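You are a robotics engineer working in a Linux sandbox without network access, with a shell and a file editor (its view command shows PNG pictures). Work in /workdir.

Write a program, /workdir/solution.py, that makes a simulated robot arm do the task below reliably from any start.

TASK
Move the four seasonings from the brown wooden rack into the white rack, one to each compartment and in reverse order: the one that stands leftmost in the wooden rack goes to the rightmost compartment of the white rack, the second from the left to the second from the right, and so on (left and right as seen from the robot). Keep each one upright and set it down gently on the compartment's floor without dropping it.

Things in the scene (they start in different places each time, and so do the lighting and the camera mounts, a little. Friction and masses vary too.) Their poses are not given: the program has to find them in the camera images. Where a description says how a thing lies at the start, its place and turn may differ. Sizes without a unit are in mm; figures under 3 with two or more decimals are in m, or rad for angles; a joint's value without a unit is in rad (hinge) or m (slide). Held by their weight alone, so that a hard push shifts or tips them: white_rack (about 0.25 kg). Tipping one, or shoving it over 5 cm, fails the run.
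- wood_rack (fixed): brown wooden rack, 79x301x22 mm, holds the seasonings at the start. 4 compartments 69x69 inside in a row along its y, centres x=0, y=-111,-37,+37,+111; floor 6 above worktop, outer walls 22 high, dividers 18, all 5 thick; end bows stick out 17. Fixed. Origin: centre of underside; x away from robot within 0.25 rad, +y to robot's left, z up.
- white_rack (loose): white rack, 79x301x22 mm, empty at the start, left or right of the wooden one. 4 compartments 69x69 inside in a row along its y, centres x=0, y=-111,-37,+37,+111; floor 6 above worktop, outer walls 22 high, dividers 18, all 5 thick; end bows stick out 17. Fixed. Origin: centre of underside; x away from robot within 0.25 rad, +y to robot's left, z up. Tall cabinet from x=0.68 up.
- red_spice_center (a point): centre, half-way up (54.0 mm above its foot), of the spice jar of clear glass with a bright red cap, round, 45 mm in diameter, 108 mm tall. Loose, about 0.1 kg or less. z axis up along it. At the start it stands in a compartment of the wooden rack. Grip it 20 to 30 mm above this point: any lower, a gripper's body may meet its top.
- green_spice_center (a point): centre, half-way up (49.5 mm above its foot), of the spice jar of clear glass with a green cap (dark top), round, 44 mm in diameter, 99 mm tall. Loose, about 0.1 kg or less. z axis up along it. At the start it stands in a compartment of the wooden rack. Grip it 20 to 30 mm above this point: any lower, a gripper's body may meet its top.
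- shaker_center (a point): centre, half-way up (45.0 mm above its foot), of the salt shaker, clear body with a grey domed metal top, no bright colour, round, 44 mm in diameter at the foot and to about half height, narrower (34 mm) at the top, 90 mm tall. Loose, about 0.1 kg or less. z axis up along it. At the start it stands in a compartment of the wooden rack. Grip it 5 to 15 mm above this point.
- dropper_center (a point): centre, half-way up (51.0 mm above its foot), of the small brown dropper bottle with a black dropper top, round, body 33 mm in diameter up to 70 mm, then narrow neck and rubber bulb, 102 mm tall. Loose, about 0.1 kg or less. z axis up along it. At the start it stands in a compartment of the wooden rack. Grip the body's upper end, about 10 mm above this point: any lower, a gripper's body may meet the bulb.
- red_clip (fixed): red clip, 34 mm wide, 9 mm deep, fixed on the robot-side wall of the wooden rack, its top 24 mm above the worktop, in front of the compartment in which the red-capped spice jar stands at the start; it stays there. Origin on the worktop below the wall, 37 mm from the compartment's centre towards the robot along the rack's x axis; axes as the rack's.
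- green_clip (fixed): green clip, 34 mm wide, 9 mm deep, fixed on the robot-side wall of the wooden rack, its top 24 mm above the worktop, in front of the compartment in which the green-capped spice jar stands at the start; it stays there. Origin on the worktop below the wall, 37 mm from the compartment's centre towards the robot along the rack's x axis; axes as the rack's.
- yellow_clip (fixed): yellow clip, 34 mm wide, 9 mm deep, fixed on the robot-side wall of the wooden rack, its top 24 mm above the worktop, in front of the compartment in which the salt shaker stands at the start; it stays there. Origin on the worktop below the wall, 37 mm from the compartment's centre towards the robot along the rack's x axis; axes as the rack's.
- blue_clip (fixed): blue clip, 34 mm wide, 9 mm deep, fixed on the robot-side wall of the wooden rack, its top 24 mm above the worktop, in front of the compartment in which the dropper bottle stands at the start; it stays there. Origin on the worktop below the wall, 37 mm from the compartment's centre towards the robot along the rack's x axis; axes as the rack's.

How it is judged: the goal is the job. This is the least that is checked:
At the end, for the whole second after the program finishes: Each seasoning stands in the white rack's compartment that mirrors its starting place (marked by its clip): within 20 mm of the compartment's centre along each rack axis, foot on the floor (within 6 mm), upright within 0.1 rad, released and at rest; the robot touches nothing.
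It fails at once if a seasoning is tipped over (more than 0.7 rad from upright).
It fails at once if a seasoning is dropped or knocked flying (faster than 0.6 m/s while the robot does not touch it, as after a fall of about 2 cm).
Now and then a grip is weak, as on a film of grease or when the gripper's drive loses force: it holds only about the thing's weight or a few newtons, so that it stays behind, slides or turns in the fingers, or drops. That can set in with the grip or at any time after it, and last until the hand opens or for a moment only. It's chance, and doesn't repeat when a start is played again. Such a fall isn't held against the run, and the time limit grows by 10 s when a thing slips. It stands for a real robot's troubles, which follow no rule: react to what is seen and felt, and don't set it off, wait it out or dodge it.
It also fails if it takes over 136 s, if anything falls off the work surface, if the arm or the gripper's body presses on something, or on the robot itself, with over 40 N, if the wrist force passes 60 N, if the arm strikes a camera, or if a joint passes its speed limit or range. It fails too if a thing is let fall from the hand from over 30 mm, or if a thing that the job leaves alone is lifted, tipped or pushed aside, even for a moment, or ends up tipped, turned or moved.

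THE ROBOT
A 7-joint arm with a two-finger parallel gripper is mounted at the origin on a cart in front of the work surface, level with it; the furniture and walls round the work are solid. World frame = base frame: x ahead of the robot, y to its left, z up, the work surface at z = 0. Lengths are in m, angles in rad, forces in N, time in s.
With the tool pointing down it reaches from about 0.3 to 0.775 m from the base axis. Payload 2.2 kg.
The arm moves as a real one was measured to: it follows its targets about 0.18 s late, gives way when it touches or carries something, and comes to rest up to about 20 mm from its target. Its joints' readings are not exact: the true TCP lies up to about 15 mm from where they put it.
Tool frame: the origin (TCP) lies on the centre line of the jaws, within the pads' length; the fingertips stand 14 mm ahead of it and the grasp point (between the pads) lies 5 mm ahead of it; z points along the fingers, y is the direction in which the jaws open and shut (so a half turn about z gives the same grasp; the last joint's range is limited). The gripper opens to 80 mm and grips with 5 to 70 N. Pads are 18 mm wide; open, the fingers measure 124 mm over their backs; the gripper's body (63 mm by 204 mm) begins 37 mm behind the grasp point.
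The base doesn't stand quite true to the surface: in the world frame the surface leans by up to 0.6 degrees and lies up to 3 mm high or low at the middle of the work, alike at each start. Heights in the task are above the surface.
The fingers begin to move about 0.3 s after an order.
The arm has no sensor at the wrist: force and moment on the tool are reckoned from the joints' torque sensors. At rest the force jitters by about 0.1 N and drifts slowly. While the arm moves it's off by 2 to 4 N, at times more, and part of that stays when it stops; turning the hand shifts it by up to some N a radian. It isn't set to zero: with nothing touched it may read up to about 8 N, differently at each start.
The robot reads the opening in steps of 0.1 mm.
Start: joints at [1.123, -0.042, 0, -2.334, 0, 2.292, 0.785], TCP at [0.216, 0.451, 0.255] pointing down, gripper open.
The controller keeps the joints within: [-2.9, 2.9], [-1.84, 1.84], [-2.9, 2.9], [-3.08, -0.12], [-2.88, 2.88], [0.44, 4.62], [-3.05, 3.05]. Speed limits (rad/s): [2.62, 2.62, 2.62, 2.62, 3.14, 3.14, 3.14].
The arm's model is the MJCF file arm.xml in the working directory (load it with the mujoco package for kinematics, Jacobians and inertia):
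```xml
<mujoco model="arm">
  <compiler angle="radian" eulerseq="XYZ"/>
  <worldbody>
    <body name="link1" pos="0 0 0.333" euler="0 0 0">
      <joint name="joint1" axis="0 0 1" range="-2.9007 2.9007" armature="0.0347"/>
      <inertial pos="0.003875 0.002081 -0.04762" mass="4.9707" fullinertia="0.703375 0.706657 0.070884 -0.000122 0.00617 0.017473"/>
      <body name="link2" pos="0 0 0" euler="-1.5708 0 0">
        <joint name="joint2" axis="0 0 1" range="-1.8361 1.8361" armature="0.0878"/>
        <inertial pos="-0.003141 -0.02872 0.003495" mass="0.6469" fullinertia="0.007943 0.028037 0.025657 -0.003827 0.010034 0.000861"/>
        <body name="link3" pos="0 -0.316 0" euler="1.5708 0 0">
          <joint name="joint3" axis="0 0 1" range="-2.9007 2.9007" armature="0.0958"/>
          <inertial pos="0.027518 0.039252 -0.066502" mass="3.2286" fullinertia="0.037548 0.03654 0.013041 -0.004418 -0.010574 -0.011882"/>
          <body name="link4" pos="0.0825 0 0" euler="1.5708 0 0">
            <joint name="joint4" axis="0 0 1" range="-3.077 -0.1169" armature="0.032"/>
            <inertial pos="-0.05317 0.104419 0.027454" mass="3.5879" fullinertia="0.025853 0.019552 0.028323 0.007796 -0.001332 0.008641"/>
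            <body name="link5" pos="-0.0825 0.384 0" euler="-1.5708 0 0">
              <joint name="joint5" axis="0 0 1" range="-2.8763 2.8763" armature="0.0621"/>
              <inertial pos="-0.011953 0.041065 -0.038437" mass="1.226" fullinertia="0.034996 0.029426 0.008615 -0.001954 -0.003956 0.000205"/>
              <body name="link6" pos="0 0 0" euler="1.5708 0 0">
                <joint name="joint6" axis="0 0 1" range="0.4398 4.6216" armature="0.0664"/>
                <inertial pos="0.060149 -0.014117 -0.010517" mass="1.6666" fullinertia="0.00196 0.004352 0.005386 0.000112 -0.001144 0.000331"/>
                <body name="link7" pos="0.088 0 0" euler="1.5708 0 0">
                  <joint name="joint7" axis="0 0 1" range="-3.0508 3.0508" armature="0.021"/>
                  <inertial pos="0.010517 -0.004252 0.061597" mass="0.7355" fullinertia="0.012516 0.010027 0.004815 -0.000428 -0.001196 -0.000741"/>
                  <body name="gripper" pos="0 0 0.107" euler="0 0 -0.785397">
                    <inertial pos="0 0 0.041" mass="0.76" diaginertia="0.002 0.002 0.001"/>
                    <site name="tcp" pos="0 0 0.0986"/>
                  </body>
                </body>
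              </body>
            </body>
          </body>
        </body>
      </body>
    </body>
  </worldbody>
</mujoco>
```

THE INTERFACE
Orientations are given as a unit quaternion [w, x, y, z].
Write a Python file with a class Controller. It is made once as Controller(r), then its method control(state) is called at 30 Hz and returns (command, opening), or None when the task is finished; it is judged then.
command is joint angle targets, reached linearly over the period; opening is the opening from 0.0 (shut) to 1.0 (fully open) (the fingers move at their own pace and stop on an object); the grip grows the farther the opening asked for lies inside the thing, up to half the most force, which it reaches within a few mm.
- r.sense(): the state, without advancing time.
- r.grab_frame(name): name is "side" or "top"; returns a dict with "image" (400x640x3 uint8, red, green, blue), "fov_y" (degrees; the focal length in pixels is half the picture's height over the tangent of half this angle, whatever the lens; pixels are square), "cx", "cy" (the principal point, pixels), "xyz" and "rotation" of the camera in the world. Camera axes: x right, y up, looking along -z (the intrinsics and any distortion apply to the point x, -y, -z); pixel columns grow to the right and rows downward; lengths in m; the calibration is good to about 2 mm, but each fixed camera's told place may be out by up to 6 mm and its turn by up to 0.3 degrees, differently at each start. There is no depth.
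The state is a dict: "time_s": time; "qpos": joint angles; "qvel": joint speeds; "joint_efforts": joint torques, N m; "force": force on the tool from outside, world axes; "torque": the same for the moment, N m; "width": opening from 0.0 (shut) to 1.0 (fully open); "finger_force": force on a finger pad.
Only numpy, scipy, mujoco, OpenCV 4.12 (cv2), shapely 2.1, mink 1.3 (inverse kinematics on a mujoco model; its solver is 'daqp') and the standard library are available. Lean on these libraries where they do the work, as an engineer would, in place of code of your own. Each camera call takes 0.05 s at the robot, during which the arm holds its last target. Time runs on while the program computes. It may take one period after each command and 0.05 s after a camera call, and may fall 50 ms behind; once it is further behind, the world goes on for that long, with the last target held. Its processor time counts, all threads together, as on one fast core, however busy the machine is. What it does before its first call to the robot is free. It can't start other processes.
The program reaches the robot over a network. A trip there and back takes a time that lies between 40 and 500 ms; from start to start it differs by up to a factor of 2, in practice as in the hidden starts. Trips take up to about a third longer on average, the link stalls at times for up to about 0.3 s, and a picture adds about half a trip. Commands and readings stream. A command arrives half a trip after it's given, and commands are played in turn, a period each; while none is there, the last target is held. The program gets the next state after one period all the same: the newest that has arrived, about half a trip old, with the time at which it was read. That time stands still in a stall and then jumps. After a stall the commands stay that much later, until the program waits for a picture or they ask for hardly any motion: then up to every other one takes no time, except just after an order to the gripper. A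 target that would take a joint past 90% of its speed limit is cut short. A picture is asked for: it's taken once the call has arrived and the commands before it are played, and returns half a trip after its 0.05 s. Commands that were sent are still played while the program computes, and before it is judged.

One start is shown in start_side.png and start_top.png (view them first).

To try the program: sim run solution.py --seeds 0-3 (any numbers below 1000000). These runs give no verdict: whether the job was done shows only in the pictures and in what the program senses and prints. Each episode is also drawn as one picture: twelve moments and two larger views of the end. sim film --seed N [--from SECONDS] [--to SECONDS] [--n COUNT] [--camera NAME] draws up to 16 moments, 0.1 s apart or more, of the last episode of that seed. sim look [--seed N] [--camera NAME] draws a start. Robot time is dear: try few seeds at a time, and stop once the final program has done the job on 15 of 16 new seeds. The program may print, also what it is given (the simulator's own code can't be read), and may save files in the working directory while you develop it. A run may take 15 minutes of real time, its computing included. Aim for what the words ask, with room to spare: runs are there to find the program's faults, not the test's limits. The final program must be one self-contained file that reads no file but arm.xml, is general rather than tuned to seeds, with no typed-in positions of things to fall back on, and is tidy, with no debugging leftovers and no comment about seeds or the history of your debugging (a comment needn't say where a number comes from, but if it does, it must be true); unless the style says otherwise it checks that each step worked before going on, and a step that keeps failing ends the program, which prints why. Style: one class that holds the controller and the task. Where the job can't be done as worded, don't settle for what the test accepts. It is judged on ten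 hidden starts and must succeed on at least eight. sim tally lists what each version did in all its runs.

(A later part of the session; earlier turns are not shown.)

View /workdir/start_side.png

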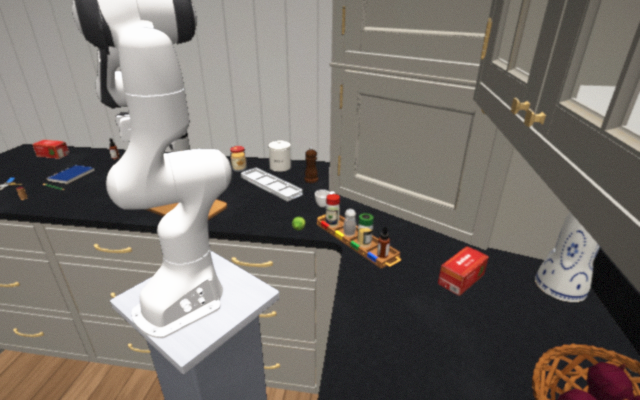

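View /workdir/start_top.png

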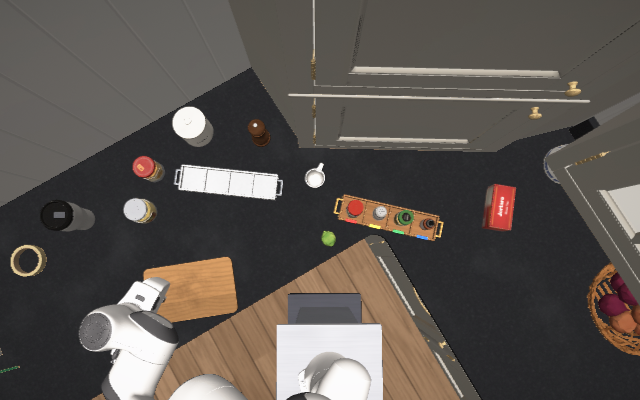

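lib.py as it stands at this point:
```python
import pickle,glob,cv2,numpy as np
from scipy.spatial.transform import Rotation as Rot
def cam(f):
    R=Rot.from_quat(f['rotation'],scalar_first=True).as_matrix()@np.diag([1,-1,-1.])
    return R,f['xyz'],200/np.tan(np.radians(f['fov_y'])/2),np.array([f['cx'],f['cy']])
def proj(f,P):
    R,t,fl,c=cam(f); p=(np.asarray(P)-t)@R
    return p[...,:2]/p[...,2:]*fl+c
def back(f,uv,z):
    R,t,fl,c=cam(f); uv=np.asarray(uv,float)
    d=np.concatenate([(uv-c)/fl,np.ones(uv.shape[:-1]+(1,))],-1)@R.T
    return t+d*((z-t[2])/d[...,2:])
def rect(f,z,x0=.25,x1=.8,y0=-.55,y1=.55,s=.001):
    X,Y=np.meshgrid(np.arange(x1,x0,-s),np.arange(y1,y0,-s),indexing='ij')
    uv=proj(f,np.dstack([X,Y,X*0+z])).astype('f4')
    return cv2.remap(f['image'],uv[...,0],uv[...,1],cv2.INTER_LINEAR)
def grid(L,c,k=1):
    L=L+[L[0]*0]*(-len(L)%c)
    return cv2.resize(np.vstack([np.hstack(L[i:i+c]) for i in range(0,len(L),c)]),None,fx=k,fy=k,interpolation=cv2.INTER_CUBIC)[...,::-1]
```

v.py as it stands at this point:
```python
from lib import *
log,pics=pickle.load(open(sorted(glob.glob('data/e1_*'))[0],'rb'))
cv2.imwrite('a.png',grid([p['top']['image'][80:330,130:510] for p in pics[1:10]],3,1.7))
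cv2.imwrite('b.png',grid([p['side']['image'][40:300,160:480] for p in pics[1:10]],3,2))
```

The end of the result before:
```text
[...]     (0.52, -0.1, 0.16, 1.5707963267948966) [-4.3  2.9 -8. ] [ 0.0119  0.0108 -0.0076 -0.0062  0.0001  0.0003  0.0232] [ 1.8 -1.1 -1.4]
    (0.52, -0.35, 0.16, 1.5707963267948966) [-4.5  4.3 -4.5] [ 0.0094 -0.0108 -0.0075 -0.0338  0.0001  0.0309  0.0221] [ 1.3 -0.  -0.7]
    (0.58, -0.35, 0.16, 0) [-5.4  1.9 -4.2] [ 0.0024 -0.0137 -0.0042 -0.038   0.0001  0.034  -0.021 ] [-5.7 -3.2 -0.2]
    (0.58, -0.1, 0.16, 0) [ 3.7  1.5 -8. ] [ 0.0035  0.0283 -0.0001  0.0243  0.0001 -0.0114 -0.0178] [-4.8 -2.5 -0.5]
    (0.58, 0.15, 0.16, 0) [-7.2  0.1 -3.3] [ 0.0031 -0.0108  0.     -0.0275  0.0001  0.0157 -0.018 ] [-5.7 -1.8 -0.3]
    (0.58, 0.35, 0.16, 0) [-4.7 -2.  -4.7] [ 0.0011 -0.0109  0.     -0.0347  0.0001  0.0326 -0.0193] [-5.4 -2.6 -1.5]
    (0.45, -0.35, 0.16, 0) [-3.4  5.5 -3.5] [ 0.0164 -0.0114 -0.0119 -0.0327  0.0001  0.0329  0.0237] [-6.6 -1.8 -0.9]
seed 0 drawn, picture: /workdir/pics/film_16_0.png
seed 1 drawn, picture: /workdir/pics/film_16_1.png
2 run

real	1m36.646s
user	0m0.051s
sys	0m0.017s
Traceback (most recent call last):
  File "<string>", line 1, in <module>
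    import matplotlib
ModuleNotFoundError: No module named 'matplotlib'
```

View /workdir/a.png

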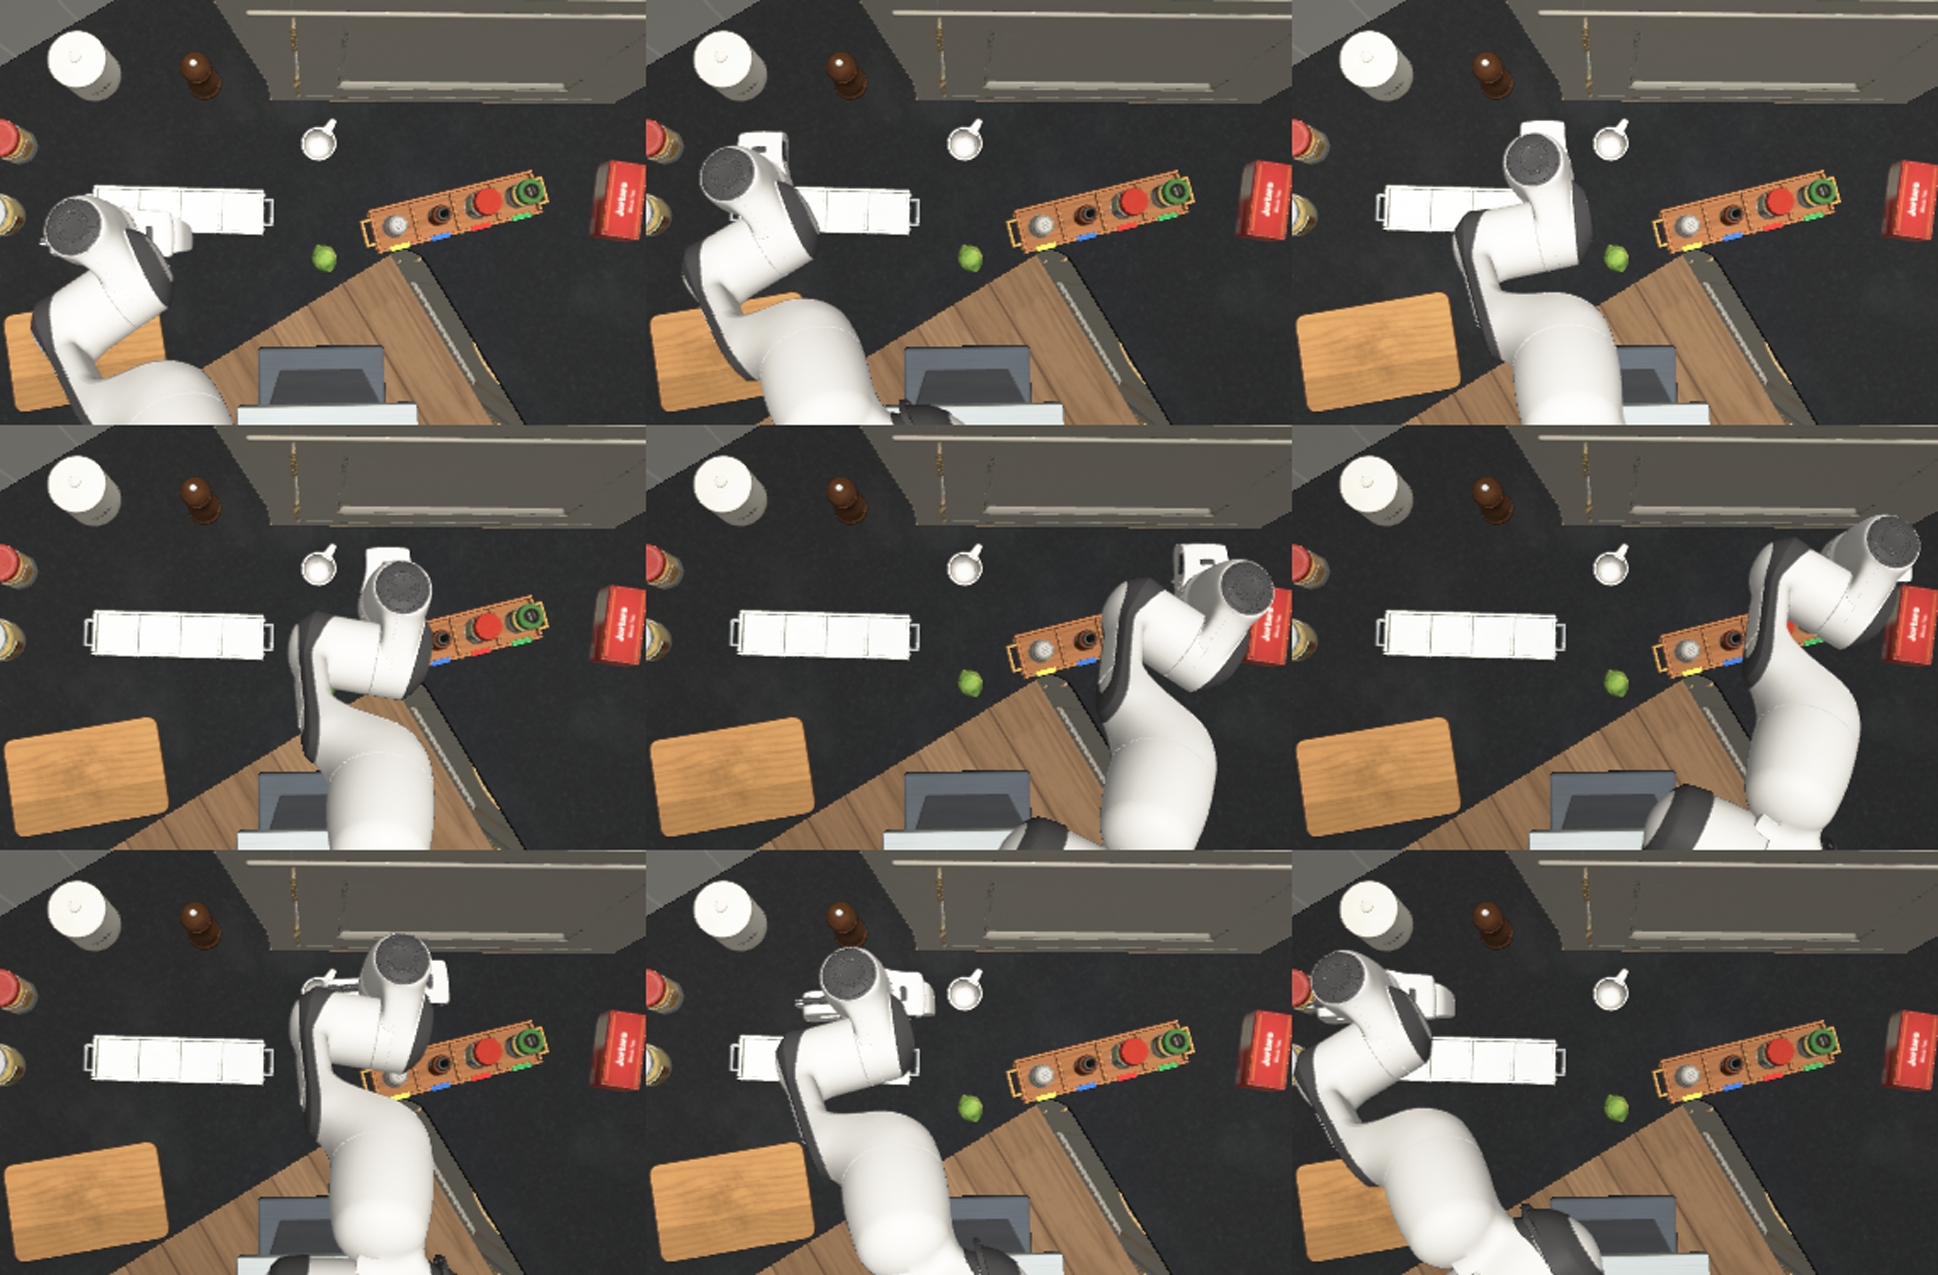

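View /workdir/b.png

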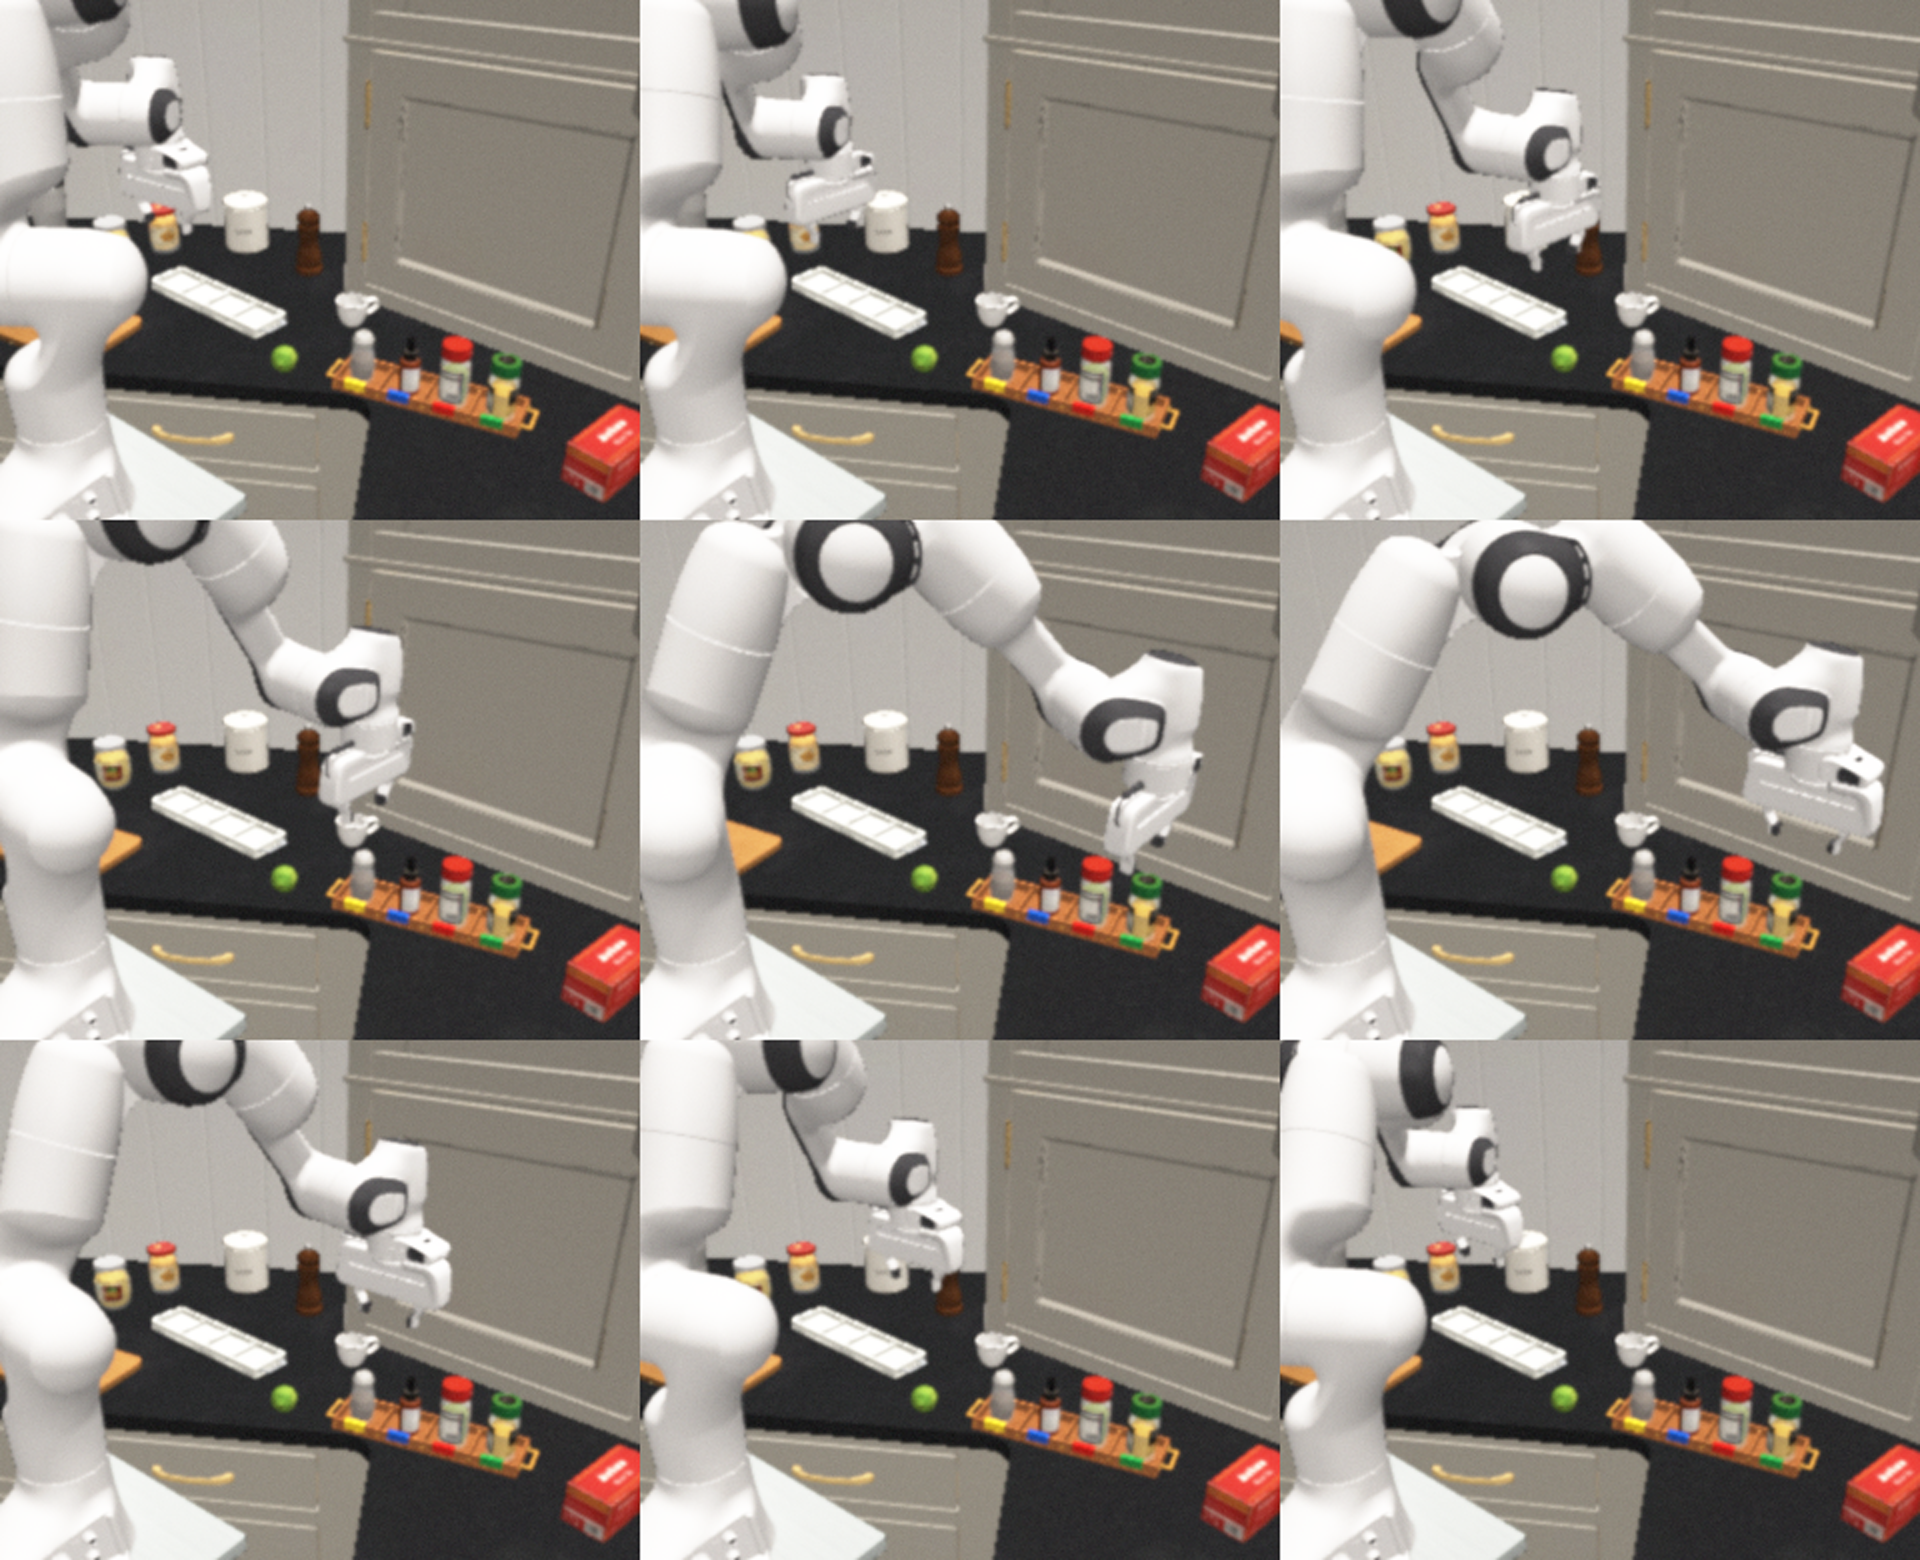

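```bash
cd /workdir; cat >> lib.py <<'E'
def plot(t,rows,fn,W=1800,H=170):
    out=[];col=[(200,0,0),(0,140,0),(0,0,220),(0,150,200),(150,0,150),(0,0,0),(120,120,0)]
    for name,Y in rows:
        Y=np.array(Y,float).reshape(len(t),-1); im=np.full((H,W,3),255,'u1'); lo,hi=Y.min(),Y.max()+1e-9
        X=(t-t[0])/(t[-1]-t[0])*(W-1)
        for s in range(int(t[0])+1,int(t[-1])+1):
            x=int((s-t[0])/(t[-1]-t[0])*W); cv2.line(im,(x,0),(x,H),(225,)*3)
            if s%2==0: cv2.putText(im,str(s),(x,H-3),0,.35,(0,0,0))
        y0=int(H-5-(0-lo)/(hi-lo)*(H-10)); cv2.line(im,(0,y0),(W,y0),(170,)*3)
        for k in range(Y.shape[1]): cv2.polylines(im,[np.c_[X,H-5-(Y[:,k]-lo)/(hi-lo)*(H-10)].astype('i4')],False,col[k],1,cv2.LINE_AA)
        cv2.putText(im,'%s [%.4g, %.4g]'%(name,lo,hi),(5,14),0,.5,(0,0,0)); im[-1]=0; out.append(im)
    cv2.imwrite(fn,np.vstack(out))
E
cat > v.py <<'E'
from lib import *
log,pics=pickle.load(open(sorted(glob.glob('data/e1_*'))[0],'rb'))
t=np.array([l[0]['time_s'] for l in log]);q=np.array([l[0]['qpos'] for l in log]);c=np.array([l[1] for l in log]);v=np.array([l[0]['qvel'] for l in log]);F=np.array([l[0]['force'] for l in log])
k=np.arange(len(t))/30
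cl=np.vstack([c[:1].repeat(9,0),c[:-9]])
plot(k,[('j%d err'%(j+1),np.c_[q[:,j]-cl[:,j],v[:,j]/abs(v[:,j]).max()*.03]) for j in range(7)]+[('F',F),('xyz err',np.array([l[3] for l in log])[9:].tolist().__add__([log[-1][3]]*9)-np.array([l[2][:3] for l in log])),('dt',np.r_[0,np.diff(t)])],'a.png')
for i in range(len(t)-360,len(t),4): print(i,((log[i][2][:3]-log[-1][2][:3])*1e3).round(1),((log[i][3]-log[-1][2][:3])*1e3).round(1),((q[i]-c[i])*1e3).round(1))
E
python v.py
```

View /workdir/a.png

```text
900 [0. 0. 0.] [-3.4  5.5 -3.5] [ 16.4 -11.4 -11.9 -32.7   0.1  32.9  23.7]
904 [0.  0.2 0. ] [-3.4  5.5 -3.5] [ 16.1 -11.  -11.9 -32.1   0.1  32.7  23.3]
908 [0.  1.2 0. ] [-3.4  5.5 -3.5] [ 14.8  -9.6 -11.9 -30.    0.1  31.9  22.1]
912 [0. 3. 0.] [-3.4  5.5 -3.5] [ 12.3  -7.  -11.9 -25.8   0.1  30.4  19.6]
916 [0.  5.6 0. ] [-3.4  5.5 -3.5] [  8.6  -3.1 -11.8 -19.8   0.1  28.1  15.9]
920 [0.  8.8 0. ] [-3.   6.  -3.5] [  4.2   1.5 -10.8 -12.6   0.   25.3  11.5]
924 [ 0.  12.1  0. ] [-2.2  7.2 -3.6] [-0.5  6.3 -8.4 -5.1  0.1 22.3  6.7]
928 [ 0.  15.1  0. ] [-1.3  8.6 -3.6] [-4.5 10.7 -5.9  1.7  0.  19.5  2.4]
932 [ 0.  17.6  0. ] [ 0.  10.4 -3.6] [-5.  14.2 -5.   7.1  0.1 17.2 -1.1]
936 [ 0.  19.2  0. ] [ 1.2 12.4 -3.9] [-3.4 16.4 -4.9 10.1  0.1 15.9 -3.4]
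940 [ 0.  19.9  0. ] [ 1.7 14.7 -4.6] [-0.5 17.4 -4.8  9.6  0.  15.3 -4.5]
944 [ 0. 20.  0.] [ 1.9 16.2 -5.3] [ 1.5 17.6 -4.9  8.2  0.1 15.2 -4.6]
948 [ 0. 20.  0.] [ 1.9 16.9 -5.7] [ 2.7 17.6 -4.9  7.2  0.1 15.2 -4.6]
952 [ 0. 20.  0.] [ 1.8 17.1 -5.8] [ 2.8 17.6 -4.9  7.   0.  15.2 -4.6]
956 [ 0. 20.  0.] [ 1.8 17.1 -5.8] [ 2.8 17.6 -4.8  7.   0.1 15.2 -4.6]
960 [ 0. 20.  0.] [ 1.8 17.  -5.8] [ 2.8 17.6 -4.9  7.   0.1 15.2 -4.6]
964 [ 0.  19.8  0. ] [ 1.8 17.1 -5.8] [ 3.1 17.3 -4.8  6.5  0.1 15.4 -4.3]
968 [ 0.  18.8  0. ] [ 1.8 17.1 -5.8] [ 4.4 16.  -4.8  4.5  0.1 16.1 -2.9]
972 [ 0. 17.  0.] [ 1.8 17.1 -5.8] [ 7.1 13.4 -4.8  0.5  0.  17.5 -0.3]
976 [ 0.  14.4  0. ] [ 1.8 17.  -5.8] [10.8  9.6 -4.8 -5.4  0.1 19.6  3.4]
980 [ 0.  11.2  0. ] [ 1.8 17.1 -5.8] [ 15.3   5.1  -4.8 -12.4   0.1  22.1   7.9]
984 [0.  7.9 0. ] [ 1.8 17.  -5.8] [ 19.9   0.3  -4.9 -19.9   0.1  24.8  12.6]
988 [0.  4.9 0. ] [ 1.1 16.  -5.8] [ 22.   -4.2  -4.9 -26.9   0.1  27.3  16.9]
992 [0.  2.4 0. ] [-0.4 14.  -5.8] [ 21.   -7.8  -4.9 -32.5   0.1  29.3  20.3]
996 [0.  0.8 0. ] [-1.7 11.7 -5.5] [ 18.5 -10.1  -4.8 -35.3   0.   30.6  22.5]
1000 [0.  0.1 0. ] [-2.1  9.6 -4.6] [ 16.  -11.2  -4.8 -34.9   0.1  31.2  23.5]
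1004 [0. 0. 0.] [-2.2  8.1 -3.9] [ 14.  -11.4  -4.8 -33.3   0.1  31.3  23.7]
1008 [0. 0. 0.] [-2.1  7.4 -3.5] [ 13.1 -11.4  -4.9 -32.4   0.1  31.3  23.7]
1012 [0. 0. 0.] [-2.1  7.3 -3.4] [ 13.  -11.4  -4.8 -32.2   0.1  31.3  23.7]
1016 [0. 0. 0.] [-2.1  7.3 -3.4] [ 13.  -11.4  -4.9 -32.2   0.1  31.3  23.7]
1020 [0. 0. 0.] [-2.1  7.3 -3.4] [ 13.  -11.4  -4.9 -32.2   0.1  31.3  23.7]
1024 [0.2 0.  0. ] [-2.1  7.3 -3.4] [ 12.7 -11.8  -4.8 -32.8   0.   31.6  23.4]
1028 [1.2 0.  0. ] [-2.1  7.3 -3.5] [ 11.7 -13.6  -4.8 -35.6   0.1  32.6  22.4]
1032 [3. 0. 0.] [-2.   7.3 -3.4] [  9.8 -17.1  -4.8 -40.9   0.1  34.5  20.5]
1036 [5.6 0.  0. ] [-1.7  7.  -3.1] [  7.  -21.6  -4.8 -47.5   0.   37.4  17.7]
1040 [8.8 0.  0. ] [-0.8  6.3 -2.9] [  3.7 -25.7  -4.9 -53.4   0.1  39.6  14.4]
1044 [12.1  0.   0. ] [ 0.5  5.3 -2.8] [  0.2 -28.5  -4.8 -57.5   0.1  41.   10.9]
1048 [15.1  0.   0. ] [ 2.4  4.1 -2.8] [ -2.7 -29.1  -4.8 -58.3   0.1  41.3   7.7]
1052 [17.6  0.   0. ] [ 5.4  3.5 -2.8] [ -2.8 -27.2  -4.7 -55.6   0.1  40.3   5.2]
1056 [19.2  0.   0. ] [ 8.6  3.6 -2.9] [ -1.1 -24.   -4.7 -50.9   0.1  38.8   3.6]
1060 [19.9  0.   0. ] [11.3  3.6 -3.1] [  1.  -19.9  -4.7 -44.8   0.1  36.7   2.8]
1064 [20.  0.  0.] [13.1  3.4 -3.2] [  2.5 -16.2  -4.7 -39.4   0.1  34.9   2.7]
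1068 [20.  0.  0.] [14.1  3.2 -3.4] [  3.2 -13.6  -4.7 -35.7   0.1  33.6   2.7]
1072 [20.  0.  0.] [14.4  3.  -3.4] [  3.3 -12.6  -4.7 -34.3   0.1  33.2   2.7]
1076 [20.  0.  0.] [14.4  3.  -3.4] [  3.3 -12.6  -4.7 -34.3   0.1  33.2   2.7]
1080 [20.  0.  0.] [14.5  3.  -3.4] [  3.3 -12.3  -4.7 -33.8   0.1  33.    2.7]
1084 [19.8  0.   0. ] [14.5  3.  -3.4] [  3.5 -11.9  -4.7 -33.1   0.1  32.7   3. ]
1088 [18.8  0.   0. ] [14.5  2.9 -3.4] [  4.5 -10.1  -4.7 -30.2   0.1  31.6   3.9]
1092 [17.  0.  0.] [14.5  3.  -3.4] [  6.3  -6.5  -4.7 -24.6   0.1  29.5   5.8]
1096 [14.4  0.   0. ] [14.5  3.  -3.4] [  9.   -1.4  -4.6 -16.5   0.1  26.5   8.5]
1100 [11.2  0.   0. ] [14.5  3.  -3.4] [12.3  4.7 -4.7 -6.8  0.1 22.8 11.8]
1104 [7.9 0.  0. ] [14.4  3.  -3.5] [15.8 11.1 -4.6  3.3  0.1 18.8 15.2]
1108 [4.9 0.  0. ] [14.4  3.  -3.5] [19.  17.  -4.7 12.5  0.1 15.1 18.5]
1112 [2.4 0.  0. ] [13.8  2.5 -3.6] [20.3 21.7 -4.7 19.6  0.1 12.3 21.1]
1116 [0.8 0.  0. ] [12.   1.8 -4.5] [19.1 24.7 -4.6 22.1  0.1 10.6 22.8]
1120 [0.1 0.  0. ] [ 9.4  1.1 -6. ] [16.3 26.1 -4.7 20.5  0.1  9.8 23.6]
1124 [0. 0. 0.] [ 7.5  0.8 -7.1] [14.  26.3 -4.7 18.   0.1  9.6 23.7]
1128 [0. 0. 0.] [ 6.5  0.8 -7.8] [12.9 26.4 -4.7 16.3  0.1  9.7 23.7]
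1132 [0. 0. 0.] [ 6.2  0.8 -8. ] [12.6 26.4 -4.6 15.7  0.1  9.7 23.7]
1136 [0. 0. 0.] [ 6.2  0.8 -8.1] [12.6 26.3 -4.7 15.6  0.   9.6 23.7]
1140 [0. 0. 0.] [ 6.2  0.8 -8.1] [12.6 26.4 -4.7 15.6  0.1  9.7 23.7]
1144 [0.  0.  0.2] [ 6.2  0.8 -8.1] [12.6 26.8 -4.7 15.6  0.1 10.1 23.7]
1148 [0.  0.  1.2] [ 6.2  0.8 -8.1] [12.6 28.5 -4.7 15.3  0.1 12.2 23.7]
1152 [0. 0. 3.] [ 6.2  0.8 -8.1] [12.6 32.  -4.7 14.8  0.1 16.1 23.7]
1156 [0.  0.  5.6] [ 6.2  0.8 -8. ] [12.6 36.9 -4.7 14.1  0.1 21.8 23.7]
1160 [0.  0.  8.8] [ 6.3  0.7 -7.5] [12.6 41.9 -4.7 13.1  0.1 28.7 23.7]
1164 [ 0.   0.  12.1] [ 6.7  0.4 -5.9] [12.6 45.2 -4.7 12.   0.1 36.  23.7]
1168 [ 0.   0.  15.1] [ 7.1  0.1 -3.4] [12.6 46.4 -4.7 10.9  0.  41.3 23.7]
1172 [ 0.   0.  17.6] [ 7.1  0.1 -0. ] [12.6 44.  -4.7  9.9  0.  40.6 23.7]
1176 [ 0.   0.  19.2] [6.9 0.3 3.4] [12.6 39.7 -4.7  9.3  0.  37.2 23.7]
1180 [ 0.   0.  19.9] [6.8 0.4 6.5] [12.6 34.9 -4.7  9.   0.  32.9 23.7]
1184 [ 0.  0. 20.] [6.6 0.5 9. ] [12.6 29.8 -4.7  8.9  0.1 28.1 23.7]
1188 [ 0.  0. 20.] [ 6.6  0.5 10.3] [12.6 27.2 -4.7  8.9  0.  25.5 23.7]
1192 [ 0.  0. 20.] [ 6.5  0.6 11. ] [12.6 25.9 -4.7  8.9  0.  24.3 23.7]
1196 [ 0.  0. 20.] [ 6.5  0.6 11. ] [12.6 25.8 -4.7  8.9  0.  24.2 23.7]
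1200 [ 0.  0. 20.] [ 6.5  0.6 11. ] [12.6 25.8 -4.7  9.   0.  24.1 23.7]
1204 [ 0.   0.  19.8] [ 6.5  0.6 11. ] [12.6 25.4 -4.6  9.1  0.  23.6 23.7]
1208 [ 0.   0.  18.8] [ 6.5  0.6 11. ] [12.6 23.8 -4.6  9.4  0.1 21.6 23.7]
1212 [ 0.  0. 17.] [ 6.5  0.6 11. ] [12.6 20.5 -4.7 10.1  0.  17.6 23.7]
1216 [ 0.   0.  14.4] [ 6.5  0.6 11. ] [12.6 15.7 -4.7 11.1  0.1 11.8 23.7]
1220 [ 0.   0.  11.2] [ 6.2  0.9 10.6] [12.6  9.9 -4.7 11.2  0.1  4.8 23.7]
1224 [0.  0.  7.9] [5.3 1.5 9.6] [12.6  3.7 -4.7  9.9  0.1 -2.4 23.7]
1228 [0.  0.  4.9] [4.2 2.4 8.3] [12.6 -2.1 -4.7  7.5  0.1 -9.1 23.7]
1232 [0.  0.  2.4] [2.7 3.5 6.5] [ 12.6  -6.5  -4.7   4.2   0.1 -14.4  23.7]
1236 [0.  0.  0.8] [1.8 4.1 4.8] [ 12.6  -7.8  -4.7   2.8   0.1 -17.8  23.7]
1240 [0.  0.  0.1] [1.3 4.5 2.4] [ 12.6  -4.9  -4.7   2.7   0.  -18.5  23.7]
1244 [0. 0. 0.] [1.3 4.6 0.3] [ 12.6  -1.   -4.7   2.8   0.1 -15.7  23.7]
1248 [0. 0. 0.] [ 1.3  4.6 -1. ] [ 12.6   1.6  -4.7   2.8   0.1 -13.5  23.7]
1252 [0. 0. 0.] [ 1.3  4.6 -1.3] [ 12.6   2.2  -4.7   2.8   0.1 -13.   23.7]
1256 [0. 0. 0.] [ 1.3  4.6 -1.3] [ 12.6   2.2  -4.7   2.8   0.1 -12.9  23.7]
```

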